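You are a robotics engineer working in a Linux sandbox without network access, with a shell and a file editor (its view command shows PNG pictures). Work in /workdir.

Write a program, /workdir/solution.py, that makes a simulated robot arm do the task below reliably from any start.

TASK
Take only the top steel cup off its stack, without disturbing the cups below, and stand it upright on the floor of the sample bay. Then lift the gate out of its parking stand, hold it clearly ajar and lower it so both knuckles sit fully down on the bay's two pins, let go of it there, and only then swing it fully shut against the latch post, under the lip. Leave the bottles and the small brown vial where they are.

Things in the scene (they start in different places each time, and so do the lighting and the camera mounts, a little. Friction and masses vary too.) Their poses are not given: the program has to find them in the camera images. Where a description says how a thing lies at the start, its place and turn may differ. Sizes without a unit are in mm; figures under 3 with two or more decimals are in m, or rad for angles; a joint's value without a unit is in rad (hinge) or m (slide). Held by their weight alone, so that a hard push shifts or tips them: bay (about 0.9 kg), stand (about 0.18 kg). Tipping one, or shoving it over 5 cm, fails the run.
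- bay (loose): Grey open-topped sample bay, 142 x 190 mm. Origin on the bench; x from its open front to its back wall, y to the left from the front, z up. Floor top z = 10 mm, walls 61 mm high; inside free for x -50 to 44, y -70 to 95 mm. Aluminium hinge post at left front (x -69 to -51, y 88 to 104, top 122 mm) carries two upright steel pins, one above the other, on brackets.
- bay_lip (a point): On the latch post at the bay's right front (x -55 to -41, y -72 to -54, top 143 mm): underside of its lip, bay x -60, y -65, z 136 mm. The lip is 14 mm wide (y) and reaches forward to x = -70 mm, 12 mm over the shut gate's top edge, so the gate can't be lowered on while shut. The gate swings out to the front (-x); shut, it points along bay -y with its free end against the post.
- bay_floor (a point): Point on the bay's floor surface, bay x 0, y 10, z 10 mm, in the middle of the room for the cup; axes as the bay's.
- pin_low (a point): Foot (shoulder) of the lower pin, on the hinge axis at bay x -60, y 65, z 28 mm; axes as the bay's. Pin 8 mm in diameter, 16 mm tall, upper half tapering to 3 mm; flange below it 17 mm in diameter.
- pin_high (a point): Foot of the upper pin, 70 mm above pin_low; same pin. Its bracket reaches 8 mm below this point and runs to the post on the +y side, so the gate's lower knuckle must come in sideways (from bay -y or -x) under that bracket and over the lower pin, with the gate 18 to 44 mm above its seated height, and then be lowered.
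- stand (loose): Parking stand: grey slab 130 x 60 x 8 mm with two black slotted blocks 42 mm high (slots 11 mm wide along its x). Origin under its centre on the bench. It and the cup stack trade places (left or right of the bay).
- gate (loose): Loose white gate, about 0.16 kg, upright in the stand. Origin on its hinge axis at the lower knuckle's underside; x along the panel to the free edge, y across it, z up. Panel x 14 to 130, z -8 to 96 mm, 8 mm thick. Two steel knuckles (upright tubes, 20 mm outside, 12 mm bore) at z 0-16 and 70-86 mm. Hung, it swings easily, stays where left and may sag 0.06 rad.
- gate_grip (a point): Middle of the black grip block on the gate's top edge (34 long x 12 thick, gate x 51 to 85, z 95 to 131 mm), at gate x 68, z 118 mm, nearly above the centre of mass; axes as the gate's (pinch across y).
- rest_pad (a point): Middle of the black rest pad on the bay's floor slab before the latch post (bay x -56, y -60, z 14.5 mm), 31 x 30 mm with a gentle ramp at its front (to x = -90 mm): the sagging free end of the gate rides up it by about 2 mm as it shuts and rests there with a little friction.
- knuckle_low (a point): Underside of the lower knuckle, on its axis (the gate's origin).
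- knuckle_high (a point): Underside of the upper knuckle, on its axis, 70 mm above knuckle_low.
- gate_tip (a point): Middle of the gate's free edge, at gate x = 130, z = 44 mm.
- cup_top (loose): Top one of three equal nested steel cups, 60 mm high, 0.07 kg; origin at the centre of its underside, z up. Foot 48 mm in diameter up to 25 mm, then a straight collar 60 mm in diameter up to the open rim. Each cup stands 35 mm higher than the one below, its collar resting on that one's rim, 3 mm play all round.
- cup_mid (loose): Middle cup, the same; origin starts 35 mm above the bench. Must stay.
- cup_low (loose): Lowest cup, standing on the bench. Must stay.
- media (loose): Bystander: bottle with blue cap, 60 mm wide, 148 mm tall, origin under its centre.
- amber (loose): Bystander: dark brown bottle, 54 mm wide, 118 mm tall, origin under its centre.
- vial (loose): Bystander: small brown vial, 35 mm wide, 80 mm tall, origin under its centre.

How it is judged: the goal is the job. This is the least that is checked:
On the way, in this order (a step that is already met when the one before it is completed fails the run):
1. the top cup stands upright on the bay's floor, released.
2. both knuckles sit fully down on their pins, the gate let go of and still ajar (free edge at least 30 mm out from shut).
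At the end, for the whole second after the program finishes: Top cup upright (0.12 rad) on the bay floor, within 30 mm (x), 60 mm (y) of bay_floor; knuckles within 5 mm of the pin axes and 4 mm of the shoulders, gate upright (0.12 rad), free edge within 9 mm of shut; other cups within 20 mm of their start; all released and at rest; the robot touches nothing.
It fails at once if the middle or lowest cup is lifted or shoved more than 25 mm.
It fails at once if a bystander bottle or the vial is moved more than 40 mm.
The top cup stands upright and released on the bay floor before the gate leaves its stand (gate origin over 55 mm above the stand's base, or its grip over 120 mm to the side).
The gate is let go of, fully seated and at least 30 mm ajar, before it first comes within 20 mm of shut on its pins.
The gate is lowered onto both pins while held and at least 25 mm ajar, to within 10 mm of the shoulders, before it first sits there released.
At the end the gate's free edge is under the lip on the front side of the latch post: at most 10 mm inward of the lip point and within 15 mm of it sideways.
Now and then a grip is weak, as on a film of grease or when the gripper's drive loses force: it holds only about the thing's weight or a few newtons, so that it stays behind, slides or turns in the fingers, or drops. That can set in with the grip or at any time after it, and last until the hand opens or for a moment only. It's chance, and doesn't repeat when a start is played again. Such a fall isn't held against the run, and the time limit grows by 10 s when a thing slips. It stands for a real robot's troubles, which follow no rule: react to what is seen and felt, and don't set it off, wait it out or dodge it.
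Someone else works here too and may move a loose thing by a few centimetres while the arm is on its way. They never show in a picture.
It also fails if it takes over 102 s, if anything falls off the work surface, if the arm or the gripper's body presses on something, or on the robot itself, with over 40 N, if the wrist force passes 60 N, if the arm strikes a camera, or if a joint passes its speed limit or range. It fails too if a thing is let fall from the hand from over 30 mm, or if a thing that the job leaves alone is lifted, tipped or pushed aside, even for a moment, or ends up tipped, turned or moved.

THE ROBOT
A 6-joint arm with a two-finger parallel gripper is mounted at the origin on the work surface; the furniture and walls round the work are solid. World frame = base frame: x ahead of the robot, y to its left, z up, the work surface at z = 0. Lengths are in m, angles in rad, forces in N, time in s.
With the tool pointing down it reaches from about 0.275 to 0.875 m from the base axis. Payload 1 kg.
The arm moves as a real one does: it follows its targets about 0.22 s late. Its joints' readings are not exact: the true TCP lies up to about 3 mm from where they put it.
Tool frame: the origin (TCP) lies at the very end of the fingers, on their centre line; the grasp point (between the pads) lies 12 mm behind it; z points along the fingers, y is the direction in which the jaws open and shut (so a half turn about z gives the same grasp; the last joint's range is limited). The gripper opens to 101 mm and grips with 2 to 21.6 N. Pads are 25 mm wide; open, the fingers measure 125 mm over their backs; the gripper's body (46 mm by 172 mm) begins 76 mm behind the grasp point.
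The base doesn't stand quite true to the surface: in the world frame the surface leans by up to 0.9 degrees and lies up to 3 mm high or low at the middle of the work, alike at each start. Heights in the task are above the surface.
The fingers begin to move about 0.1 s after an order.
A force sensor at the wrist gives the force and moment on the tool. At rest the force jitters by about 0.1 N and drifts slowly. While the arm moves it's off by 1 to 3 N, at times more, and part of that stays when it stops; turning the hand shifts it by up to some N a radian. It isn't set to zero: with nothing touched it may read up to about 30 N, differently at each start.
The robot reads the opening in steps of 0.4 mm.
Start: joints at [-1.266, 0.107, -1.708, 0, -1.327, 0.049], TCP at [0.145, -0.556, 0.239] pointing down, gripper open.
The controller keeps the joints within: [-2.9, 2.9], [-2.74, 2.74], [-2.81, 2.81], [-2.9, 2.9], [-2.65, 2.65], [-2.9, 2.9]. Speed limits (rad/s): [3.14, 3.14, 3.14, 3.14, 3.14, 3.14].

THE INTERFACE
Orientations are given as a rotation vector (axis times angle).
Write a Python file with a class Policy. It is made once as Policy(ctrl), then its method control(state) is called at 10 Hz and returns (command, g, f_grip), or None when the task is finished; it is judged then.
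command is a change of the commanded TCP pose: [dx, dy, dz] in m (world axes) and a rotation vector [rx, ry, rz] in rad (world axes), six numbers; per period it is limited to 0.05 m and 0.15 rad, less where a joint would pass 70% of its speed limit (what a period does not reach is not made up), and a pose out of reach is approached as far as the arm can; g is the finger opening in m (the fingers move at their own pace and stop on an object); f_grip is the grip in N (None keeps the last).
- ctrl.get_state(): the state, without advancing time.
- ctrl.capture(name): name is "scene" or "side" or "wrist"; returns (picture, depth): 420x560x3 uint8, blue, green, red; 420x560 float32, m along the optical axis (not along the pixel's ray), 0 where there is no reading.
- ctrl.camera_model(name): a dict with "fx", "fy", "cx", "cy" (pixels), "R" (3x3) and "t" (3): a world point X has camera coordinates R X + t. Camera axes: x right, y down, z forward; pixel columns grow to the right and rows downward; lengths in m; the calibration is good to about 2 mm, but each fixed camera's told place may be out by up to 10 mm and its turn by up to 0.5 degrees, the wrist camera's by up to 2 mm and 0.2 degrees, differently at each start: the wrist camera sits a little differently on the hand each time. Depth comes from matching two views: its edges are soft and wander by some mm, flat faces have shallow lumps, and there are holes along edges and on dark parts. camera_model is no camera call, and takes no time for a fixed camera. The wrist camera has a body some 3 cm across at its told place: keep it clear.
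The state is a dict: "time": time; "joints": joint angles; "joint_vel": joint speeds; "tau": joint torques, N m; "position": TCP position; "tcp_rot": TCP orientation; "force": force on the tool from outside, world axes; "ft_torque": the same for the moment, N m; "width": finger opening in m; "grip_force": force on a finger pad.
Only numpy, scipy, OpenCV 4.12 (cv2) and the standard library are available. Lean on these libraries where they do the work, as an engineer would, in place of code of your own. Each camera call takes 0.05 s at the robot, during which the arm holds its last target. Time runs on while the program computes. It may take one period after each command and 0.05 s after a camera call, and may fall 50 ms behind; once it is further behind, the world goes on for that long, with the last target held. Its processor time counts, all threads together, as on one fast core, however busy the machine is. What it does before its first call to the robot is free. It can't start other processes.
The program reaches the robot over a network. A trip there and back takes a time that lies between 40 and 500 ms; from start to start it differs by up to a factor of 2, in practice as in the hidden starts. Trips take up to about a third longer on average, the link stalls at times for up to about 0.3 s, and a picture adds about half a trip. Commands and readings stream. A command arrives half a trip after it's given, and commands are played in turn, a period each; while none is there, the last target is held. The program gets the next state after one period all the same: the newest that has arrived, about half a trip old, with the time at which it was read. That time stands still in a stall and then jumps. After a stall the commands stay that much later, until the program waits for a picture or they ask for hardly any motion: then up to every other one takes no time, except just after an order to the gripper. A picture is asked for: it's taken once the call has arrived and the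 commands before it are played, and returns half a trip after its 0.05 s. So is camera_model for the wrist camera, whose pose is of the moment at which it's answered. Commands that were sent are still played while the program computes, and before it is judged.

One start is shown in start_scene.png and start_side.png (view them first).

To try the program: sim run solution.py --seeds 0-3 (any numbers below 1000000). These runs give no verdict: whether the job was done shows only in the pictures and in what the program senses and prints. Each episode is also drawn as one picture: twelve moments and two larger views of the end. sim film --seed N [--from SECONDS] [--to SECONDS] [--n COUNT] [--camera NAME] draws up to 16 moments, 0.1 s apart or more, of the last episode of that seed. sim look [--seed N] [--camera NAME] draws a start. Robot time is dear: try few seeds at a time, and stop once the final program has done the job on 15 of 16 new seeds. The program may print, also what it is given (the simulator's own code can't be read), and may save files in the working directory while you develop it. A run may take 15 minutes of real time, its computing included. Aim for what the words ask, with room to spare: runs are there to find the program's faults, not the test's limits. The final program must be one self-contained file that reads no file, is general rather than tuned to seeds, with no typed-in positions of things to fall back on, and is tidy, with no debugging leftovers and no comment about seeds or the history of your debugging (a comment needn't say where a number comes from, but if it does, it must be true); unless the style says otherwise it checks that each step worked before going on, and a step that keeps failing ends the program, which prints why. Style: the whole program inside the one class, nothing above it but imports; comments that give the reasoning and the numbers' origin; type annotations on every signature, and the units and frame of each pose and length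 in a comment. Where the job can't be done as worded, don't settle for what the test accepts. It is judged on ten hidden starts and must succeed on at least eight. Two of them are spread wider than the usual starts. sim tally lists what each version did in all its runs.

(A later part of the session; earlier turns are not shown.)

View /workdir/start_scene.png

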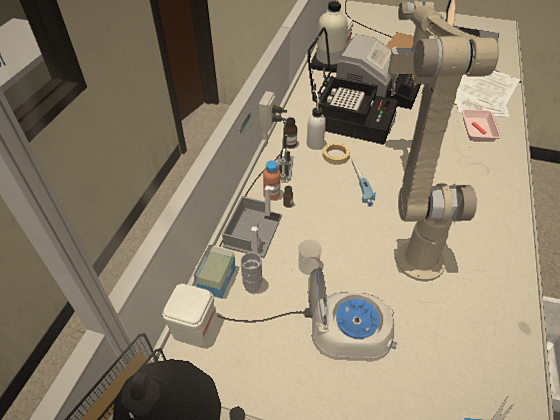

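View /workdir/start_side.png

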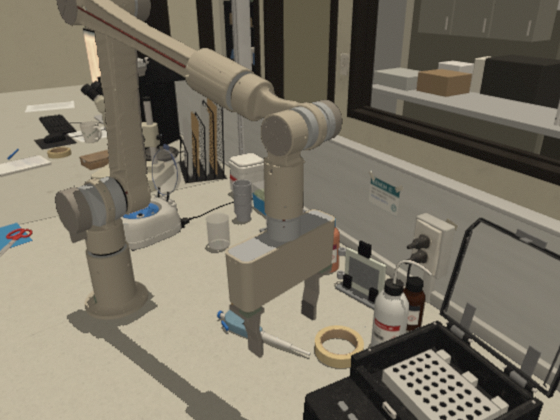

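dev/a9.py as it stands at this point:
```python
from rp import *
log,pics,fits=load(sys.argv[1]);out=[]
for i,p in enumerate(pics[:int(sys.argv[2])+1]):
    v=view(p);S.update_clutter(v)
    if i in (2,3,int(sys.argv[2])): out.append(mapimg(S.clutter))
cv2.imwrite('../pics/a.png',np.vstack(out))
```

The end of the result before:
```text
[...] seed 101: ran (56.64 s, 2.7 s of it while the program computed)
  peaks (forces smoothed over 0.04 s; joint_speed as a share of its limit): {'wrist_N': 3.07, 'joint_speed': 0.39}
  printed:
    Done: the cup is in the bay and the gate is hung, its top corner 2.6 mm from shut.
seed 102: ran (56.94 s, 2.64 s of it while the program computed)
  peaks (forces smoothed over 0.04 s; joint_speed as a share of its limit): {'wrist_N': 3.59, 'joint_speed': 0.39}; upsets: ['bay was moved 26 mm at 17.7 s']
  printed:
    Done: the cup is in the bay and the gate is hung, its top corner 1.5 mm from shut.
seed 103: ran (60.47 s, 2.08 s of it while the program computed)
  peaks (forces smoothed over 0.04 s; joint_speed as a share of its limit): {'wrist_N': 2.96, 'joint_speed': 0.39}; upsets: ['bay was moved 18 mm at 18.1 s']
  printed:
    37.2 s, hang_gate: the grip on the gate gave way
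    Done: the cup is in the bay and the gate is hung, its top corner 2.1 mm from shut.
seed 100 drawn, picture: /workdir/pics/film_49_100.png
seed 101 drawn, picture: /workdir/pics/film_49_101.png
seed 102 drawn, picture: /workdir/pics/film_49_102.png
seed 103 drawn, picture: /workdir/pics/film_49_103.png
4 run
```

```bash
cd /workdir; cat > dev/ends.py <<'E'
import cv2,sys,numpy as np
ims=[]
for f in sys.argv[1:]:
    im=cv2.imread(f); w=im[675:,:600]; s=im[675:,600:][130:370,150:470]
    o=np.hstack([w,cv2.resize(s,(600,450),interpolation=2)]); cv2.putText(o,f.split('_')[-1][:-4],(5,45),0,.9,(0,0,255),2); ims.append(o)
cv2.imwrite('pics/a.png',np.vstack([np.hstack(ims[i:i+2]) for i in range(0,len(ims),2)]))
E
python3 dev/ends.py pics/film_49_10?.png
```

View /workdir/pics/a.png

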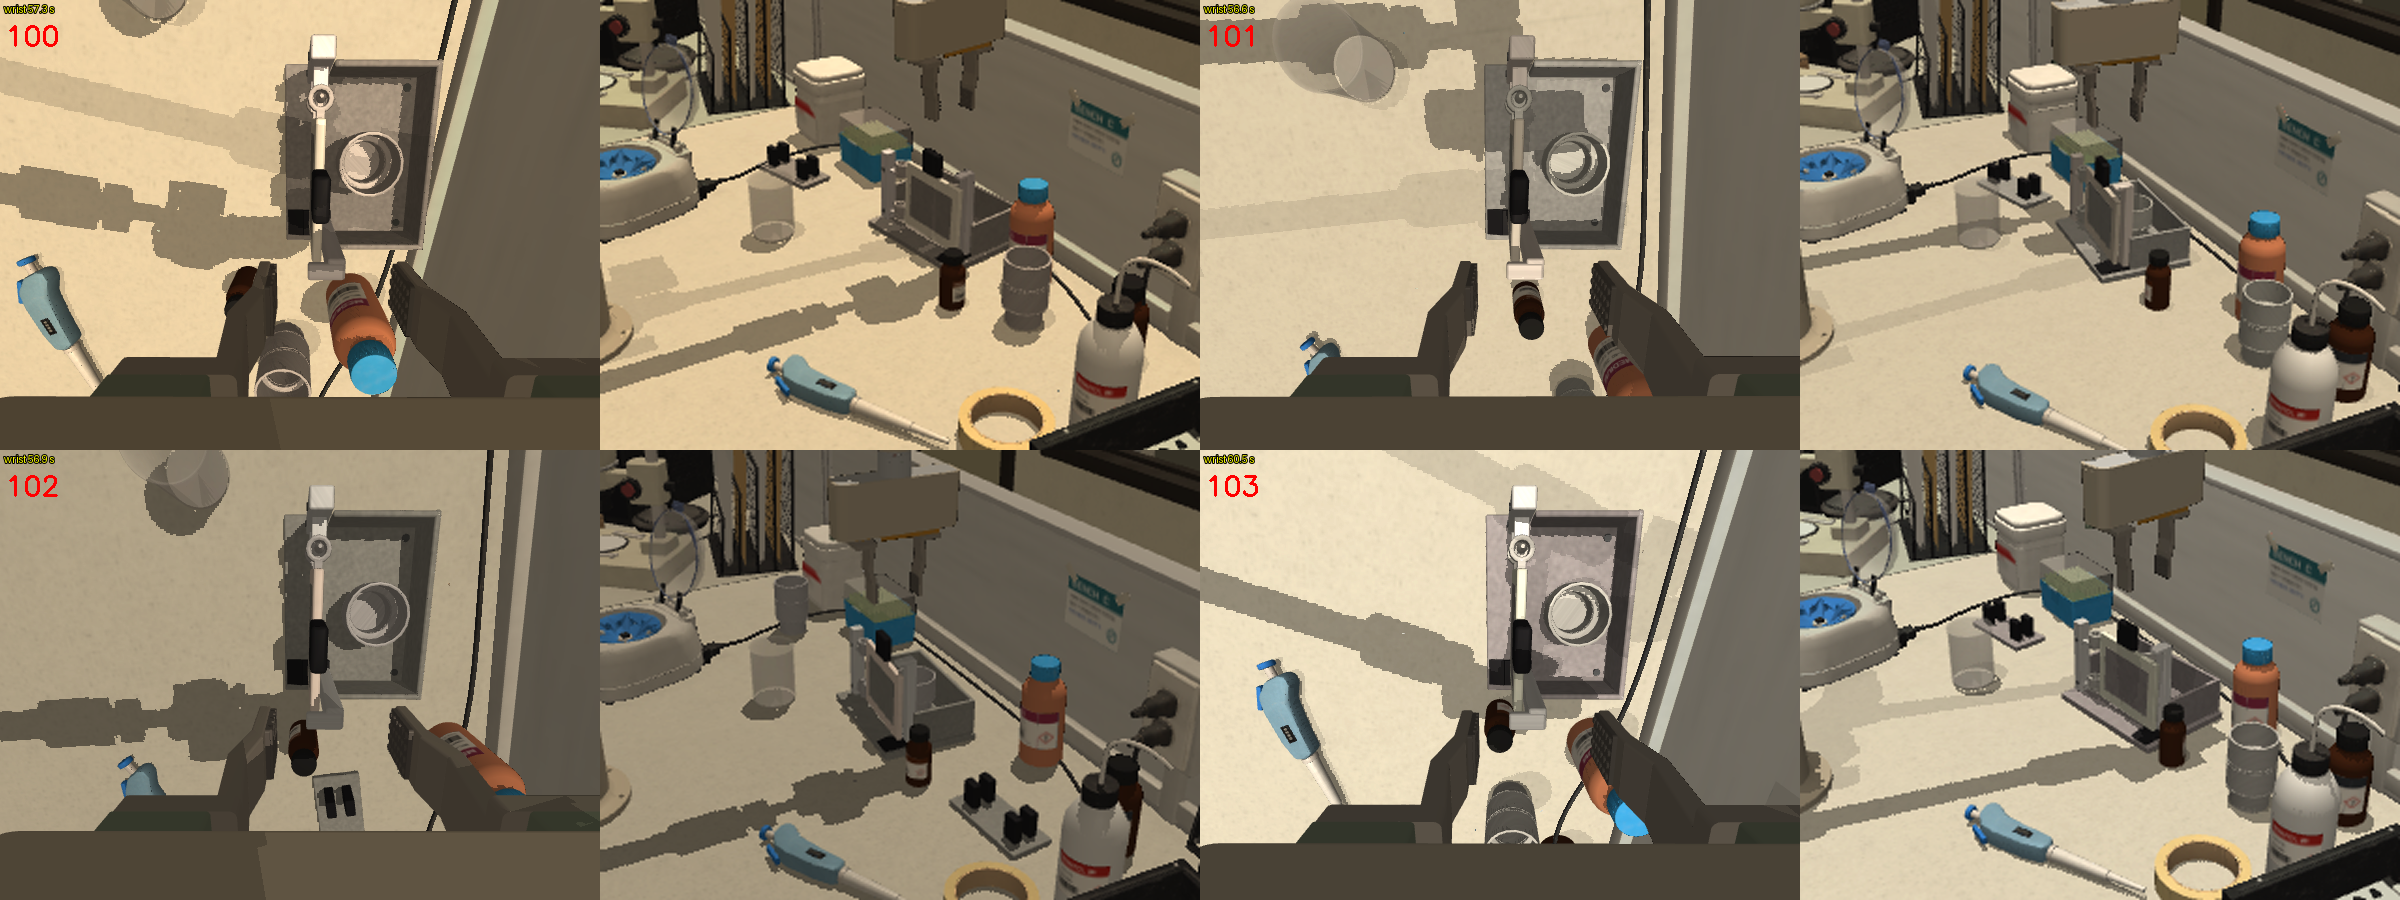

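```bash
cd /workdir; sim run solution.py --seeds 104-109 | tee dev/out.txt; python3 dev/ends.py $(grep -o '/workdir/pics/film[^ ]*' dev/out.txt); sim tally | tail -2
```

View /workdir/pics/a.png

```text
seed 104: ran (54.67 s, 1.81 s of it while the program computed)
  peaks (forces smoothed over 0.04 s; joint_speed as a share of its limit): {'wrist_N': 2.98, 'joint_speed': 0.4}
  printed:
    Done: the cup is in the bay and the gate is hung, its top corner 2.9 mm from shut.
seed 105: ran (57.81 s, 2.65 s of it while the program computed)
  peaks (forces smoothed over 0.04 s; joint_speed as a share of its limit): {'wrist_N': 3.07, 'joint_speed': 0.39}; upsets: ['bay was moved 29 mm at 18.6 s']
  printed:
    Done: the cup is in the bay and the gate is hung, its top corner 2.2 mm from shut.
seed 106: ran (54.9 s, 1.89 s of it while the program computed)
  peaks (forces smoothed over 0.04 s; joint_speed as a share of its limit): {'wrist_N': 3.16, 'joint_speed': 0.39}
  printed:
    Done: the cup is in the bay and the gate is hung, its top corner 2.5 mm from shut.
seed 107: ran (57.54 s, 1.88 s of it while the program computed)
  peaks (forces smoothed over 0.04 s; joint_speed as a share of its limit): {'wrist_N': 3.17, 'joint_speed': 0.4}
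  printed:
    Done: the cup is in the bay and the gate is hung, its top corner 2.0 mm from shut.
seed 108: ran (54.93 s, 2.11 s of it while the program computed)
  peaks (forces smoothed over 0.04 s; joint_speed as a share of its limit): {'wrist_N': 3.04, 'joint_speed': 0.4}; upsets: ['bay was moved 27 mm at 17.0 s']
  printed:
    Done: the cup is in the bay and the gate is hung, its top corner 1.1 mm from shut.
seed 109: ran (55.91 s, 2.92 s of it while the program computed)
  peaks (forces smoothed over 0.04 s; joint_speed as a share of its limit): {'wrist_N': 2.86, 'joint_speed': 0.4}
  printed:
    Done: the cup is in the bay and the gate is hung, its top corner 2.3 mm from shut.
seed 104 drawn, picture: /workdir/pics/film_55_104.png
seed 105 drawn, picture: /workdir/pics/film_55_105.png
seed 106 drawn, picture: /workdir/pics/film_55_106.png
seed 107 drawn, picture: /workdir/pics/film_55_107.png
seed 108 drawn, picture: /workdir/pics/film_55_108.png
seed 109 drawn, picture: /workdir/pics/film_55_109.png
6 run
version 21, dev/run.py: 1 runs, on seeds 23; peak wrist force 9 N, highest fall 50 mm, largest shift of a thing to be left alone 1 mm
version 22, solution.py as it stands: 10 runs, on seeds 100-109; peak wrist force 4 N, highest fall 0 mm, largest shift of a thing to be left alone 2 mm
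```

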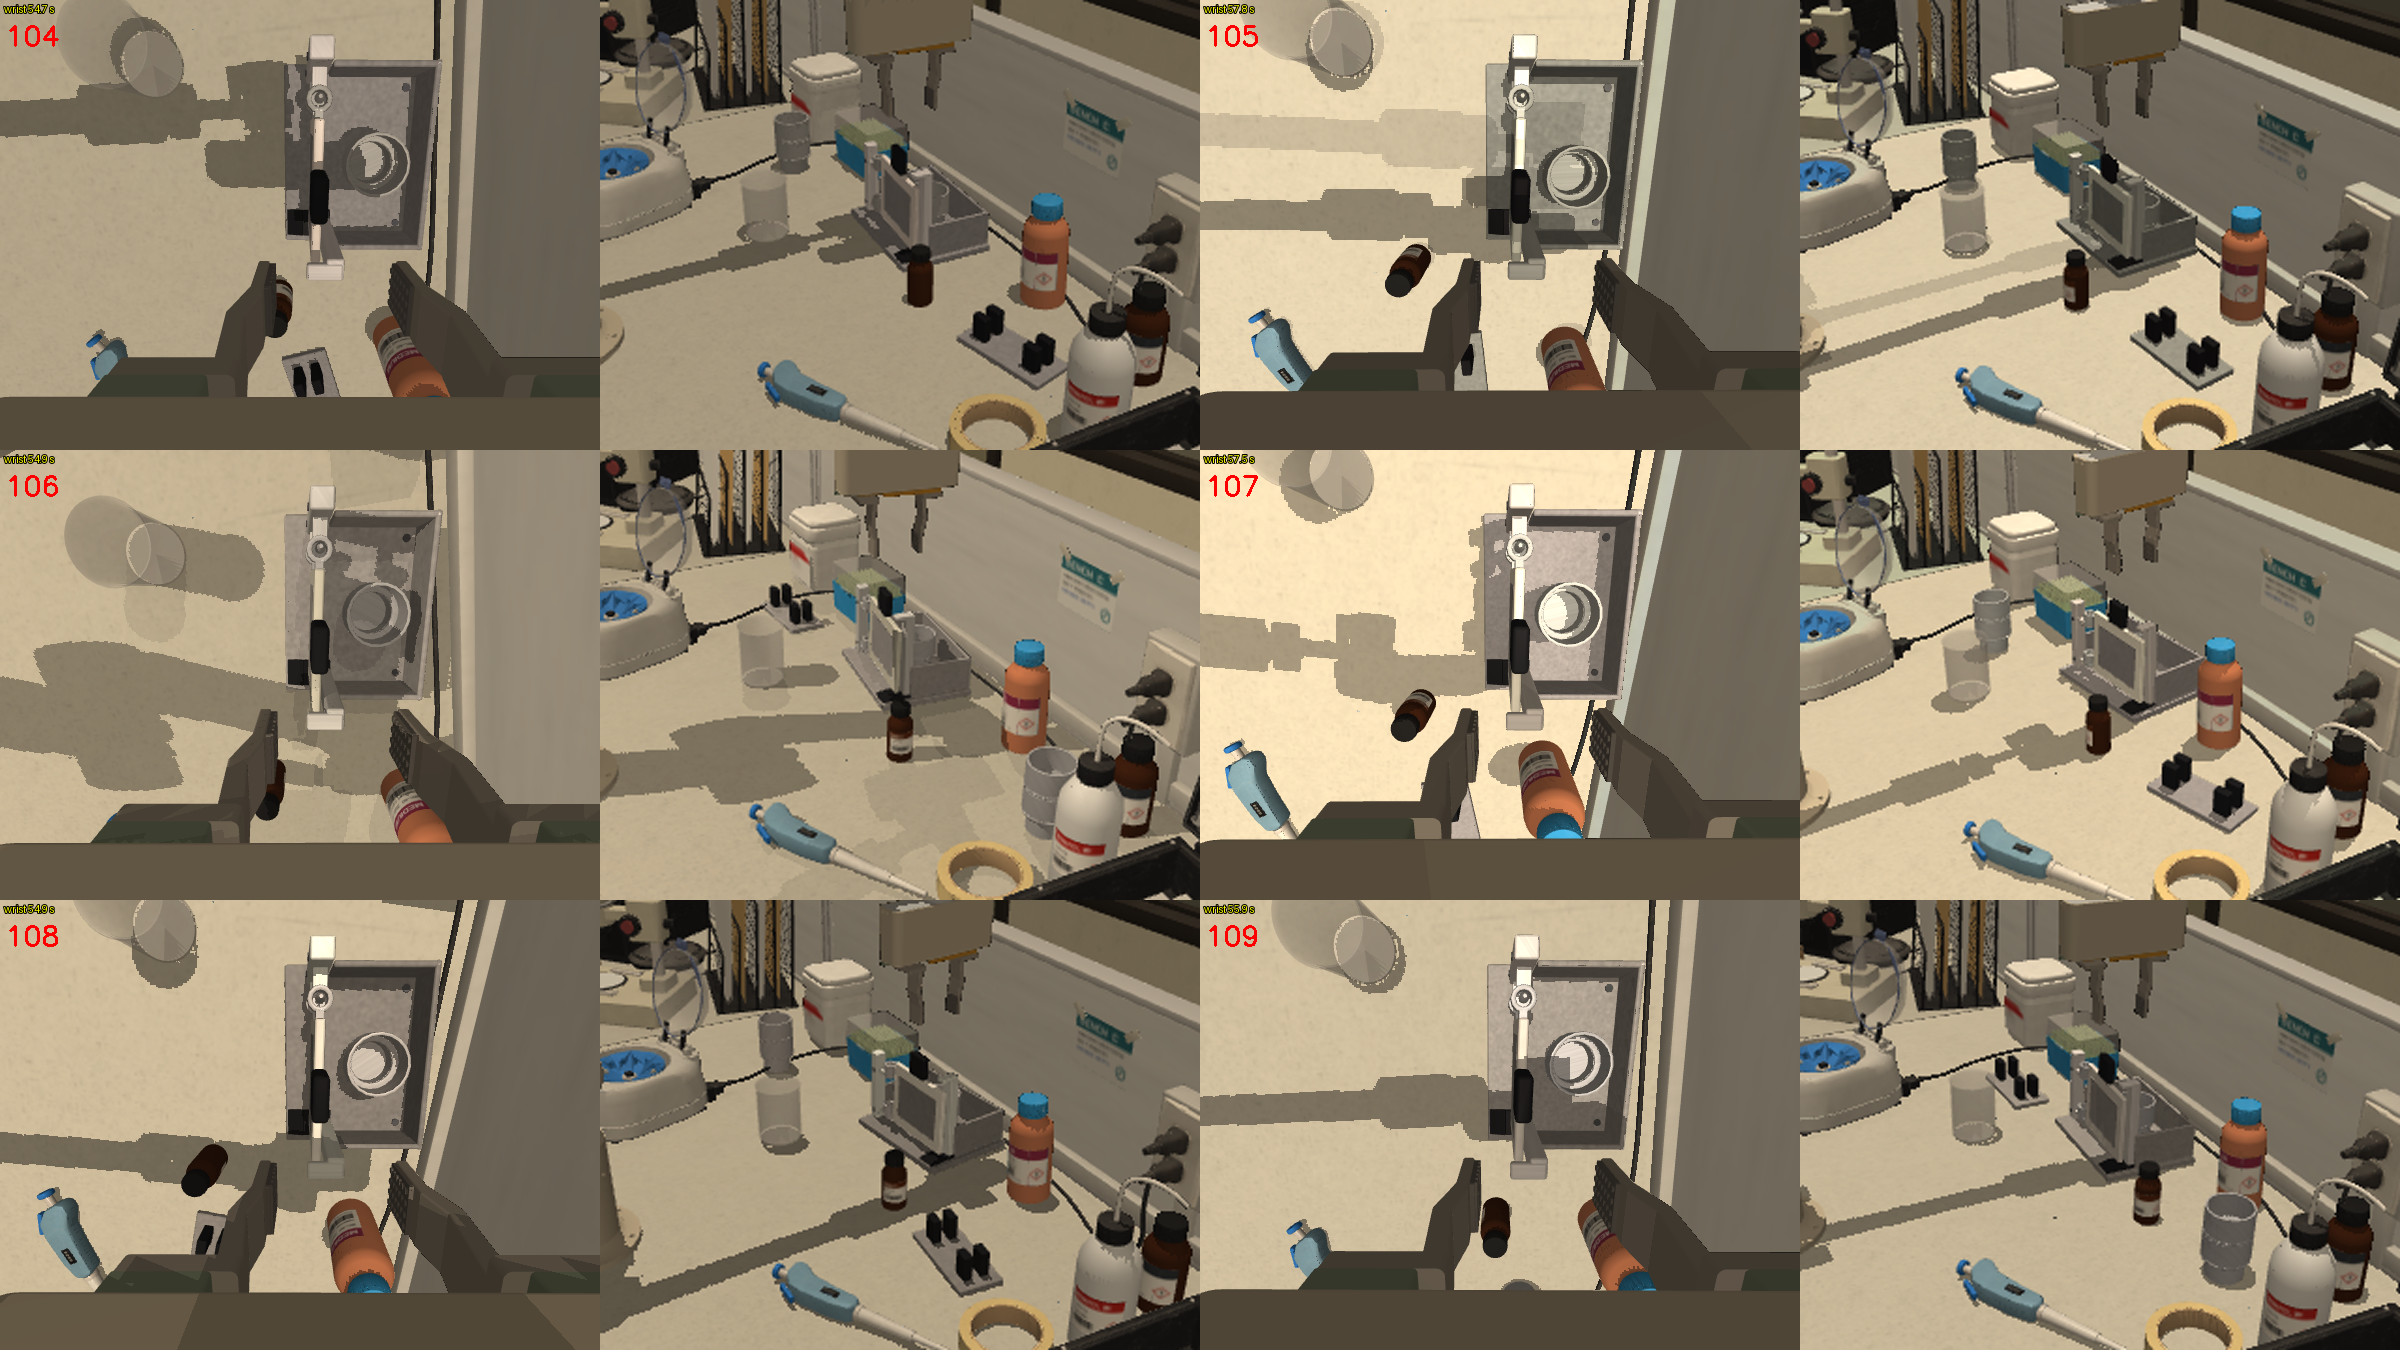

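```bash
cd /workdir; sim run solution.py --seeds 110-115 | tee dev/out.txt; python3 dev/ends.py $(grep -o '/workdir/pics/film[^ ]*' dev/out.txt); sim tally
```

View /workdir/pics/a.png

```text
seed 110: ran (56.6 s, 2.02 s of it while the program computed)
  peaks (forces smoothed over 0.04 s; joint_speed as a share of its limit): {'wrist_N': 3.42, 'joint_speed': 0.4}
  printed:
    Done: the cup is in the bay and the gate is hung, its top corner 2.1 mm from shut.
seed 111: ran (56.14 s, 3.03 s of it while the program computed)
  peaks (forces smoothed over 0.04 s; joint_speed as a share of its limit): {'wrist_N': 2.96, 'joint_speed': 0.39}
  printed:
    Done: the cup is in the bay and the gate is hung, its top corner 2.5 mm from shut.
seed 112: ran (58.3 s, 1.95 s of it while the program computed)
  peaks (forces smoothed over 0.04 s; joint_speed as a share of its limit): {'wrist_N': 3.35, 'joint_speed': 0.38}
  printed:
    Done: the cup is in the bay and the gate is hung, its top corner 2.3 mm from shut.
seed 113: ran (58.93 s, 2.17 s of it while the program computed)
  peaks (forces smoothed over 0.04 s; joint_speed as a share of its limit): {'wrist_N': 2.74, 'joint_speed': 0.39}
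  printed:
    33.0 s, hang_gate: no firm grip on the gate
    36.5 s, hang_gate: the grip on the gate gave way
    Done: the cup is in the bay and the gate is hung, its top corner 2.1 mm from shut.
seed 114: ran (60.34 s, 2.23 s of it while the program computed)
  peaks (forces smoothed over 0.04 s; joint_speed as a share of its limit): {'wrist_N': 2.8, 'joint_speed': 0.4}
  printed:
    36.7 s, hang_gate: the grip on the gate gave way
    Done: the cup is in the bay and the gate is hung, its top corner 1.8 mm from shut.
seed 115: ran (55.71 s, 2.23 s of it while the program computed)
  peaks (forces smoothed over 0.04 s; joint_speed as a share of its limit): {'wrist_N': 2.58, 'joint_speed': 0.39}
  printed:
    Done: the cup is in the bay and the gate is hung, its top corner 2.2 mm from shut.
seed 110 drawn, picture: /workdir/pics/film_61_110.png
seed 111 drawn, picture: /workdir/pics/film_61_111.png
seed 112 drawn, picture: /workdir/pics/film_61_112.png
seed 113 drawn, picture: /workdir/pics/film_61_113.png
seed 114 drawn, picture: /workdir/pics/film_61_114.png
seed 115 drawn, picture: /workdir/pics/film_61_115.png
6 run
versions 1-10: 29 runs
version 11, dev/run.py: 2 runs, on seeds 16-17; peak wrist force 6 N, highest fall 136 mm, largest shift of a thing to be left alone 1 mm
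version 12, dev/run.py: 3 runs, on seeds 14-15,18; peak wrist force 8 N, highest fall 137 mm, largest shift of a thing to be left alone 3 mm
version 13, dev/run.py: 1 runs, on seeds 16; peak wrist force 6 N, highest fall 120 mm, largest shift of a thing to be left alone 0 mm
version 14, dev/run.py: 1 runs, on seeds 19; peak wrist force 10 N, highest fall 121 mm, largest shift of a thing to be left alone 3 mm
version 15, dev/run.py: 2 runs, on seeds 14,18; peak wrist force 9 N, highest fall 137 mm, largest shift of a thing to be left alone 4 mm
version 16, dev/run.py: 1 runs, on seeds 14; peak wrist force 1 N, highest fall 125 mm, largest shift of a thing to be left alone 0 mm
version 17, dev/run.py: 1 runs, on seeds 14; peak wrist force 8 N, highest fall 137 mm, largest shift of a thing to be left alone 14 mm
version 18, dev/run.py: 2 runs, on seeds 14,20; peak wrist force 8 N, highest fall 137 mm, largest shift of a thing to be left alone 8 mm
version 19, dev/run.py: 1 runs, on seeds 21; peak wrist force 3 N, highest fall 0 mm, largest shift of a thing to be left alone 0 mm
version 20, dev/run.py: 1 runs, on seeds 22; peak wrist force 3 N, highest fall 0 mm, largest shift of a thing to be left alone 0 mm
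version 21, dev/run.py: 1 runs, on seeds 23; peak wrist force 9 N, highest fall 50 mm, largest shift of a thing to be left alone 1 mm
version 22, solution.py as it stands: 16 runs, on seeds 100-115; peak wrist force 4 N, highest fall 0 mm, largest shift of a thing to be left alone 3 mm
```

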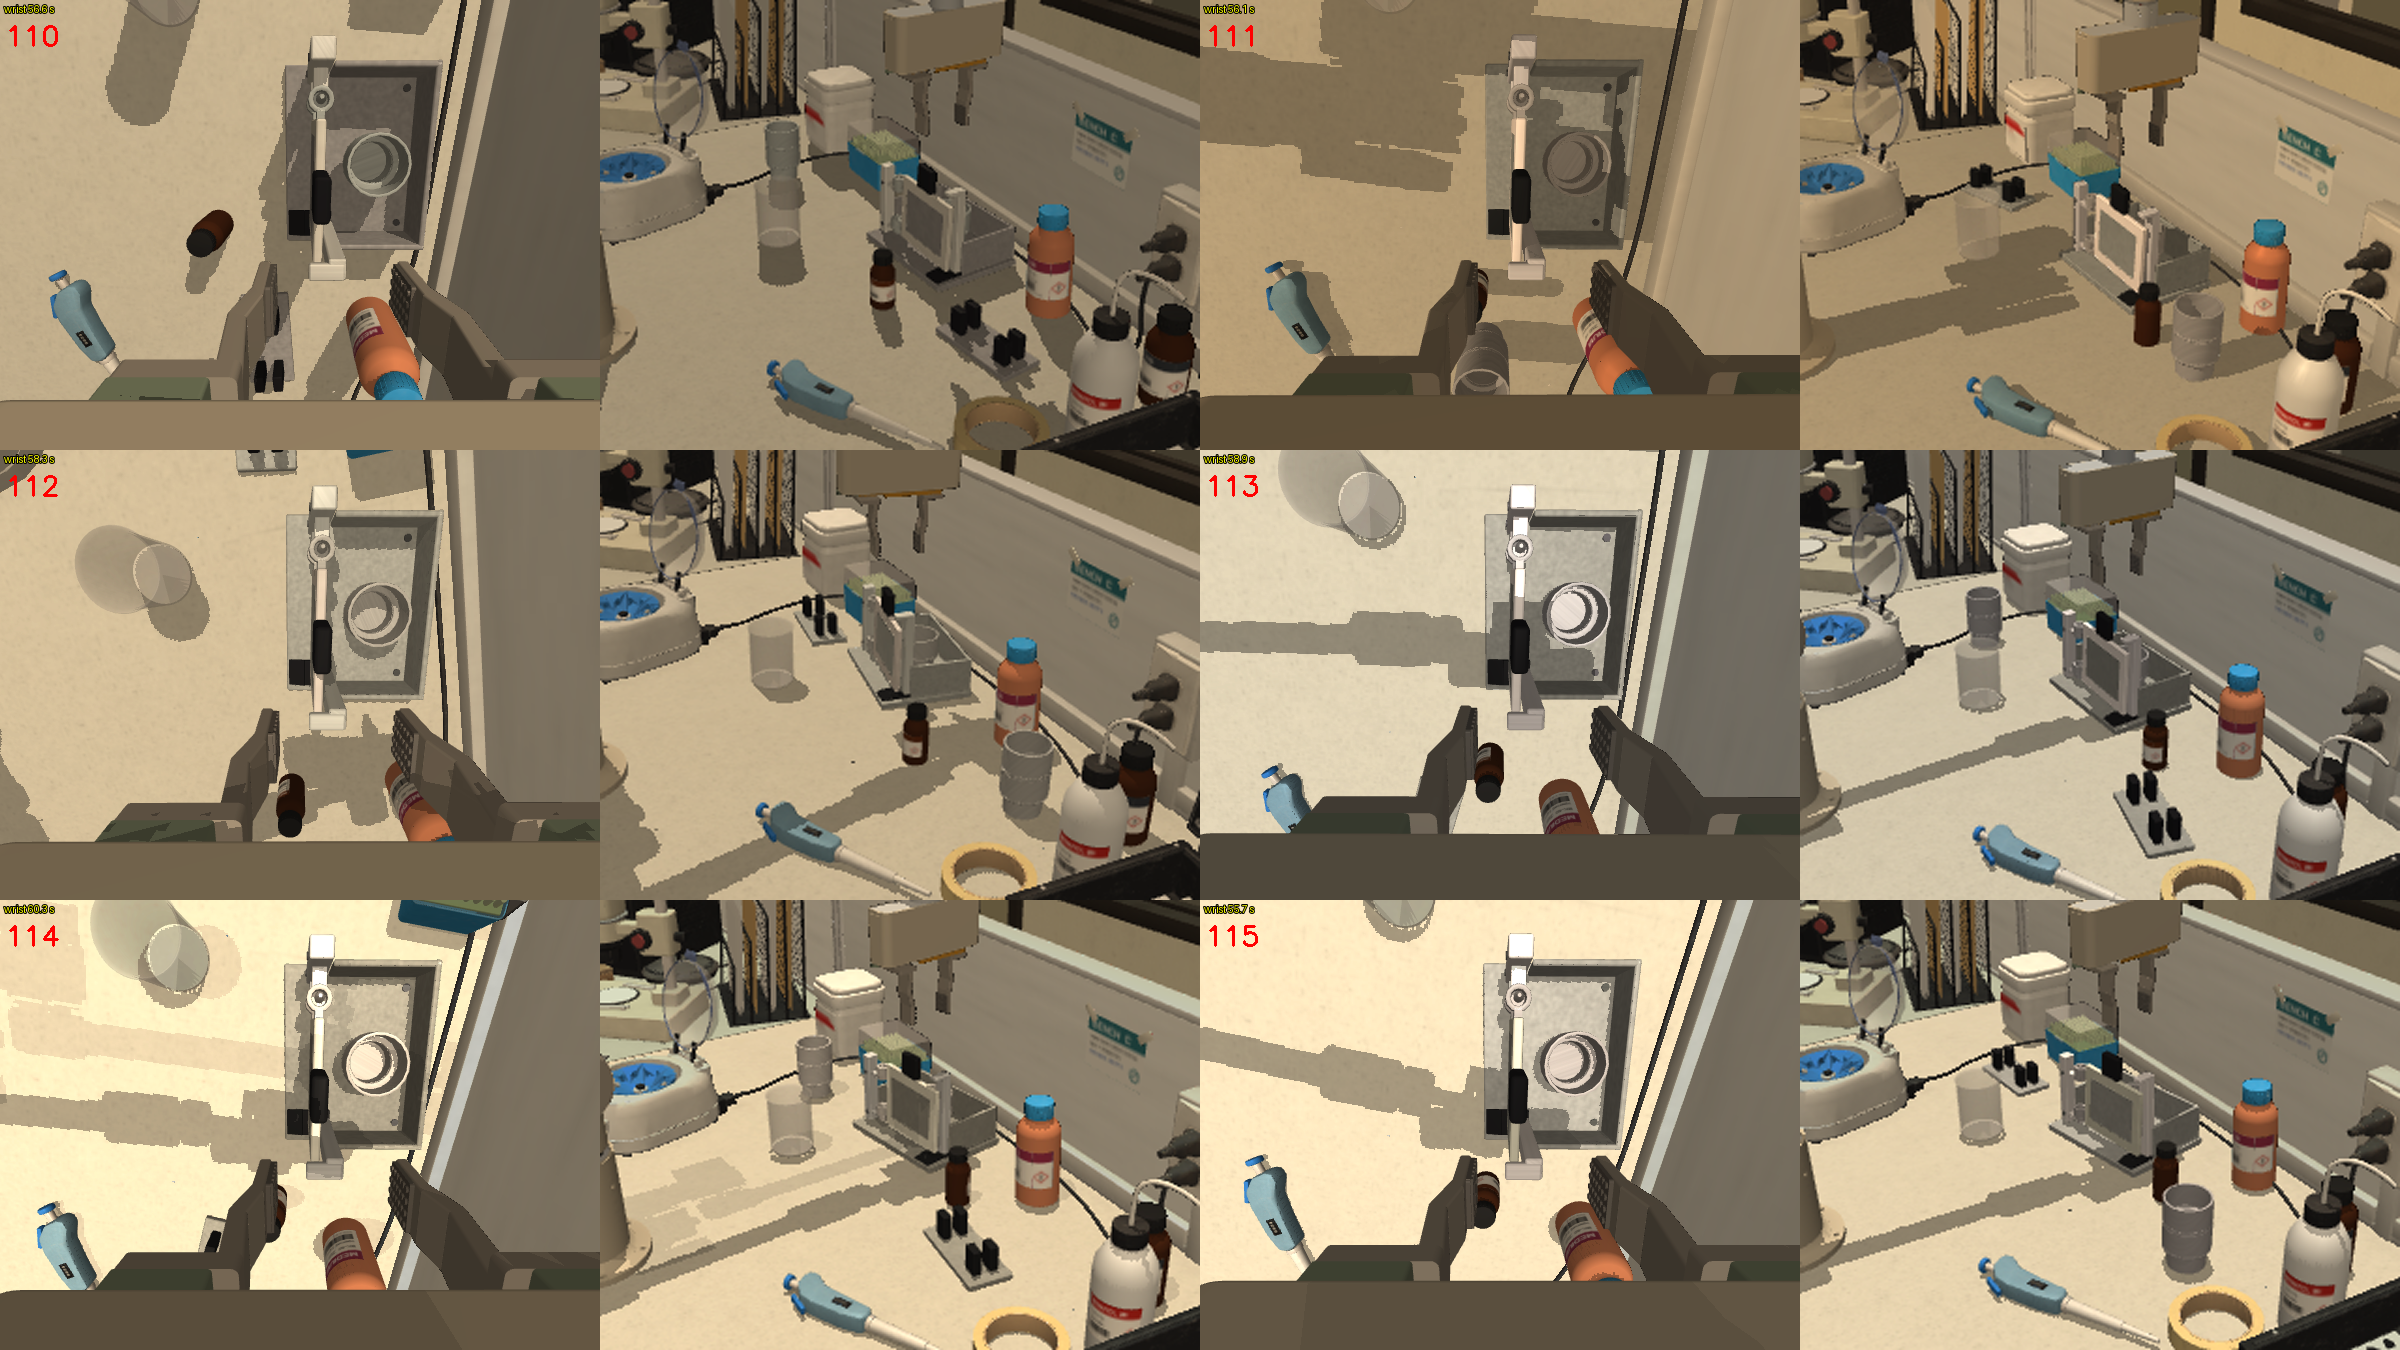

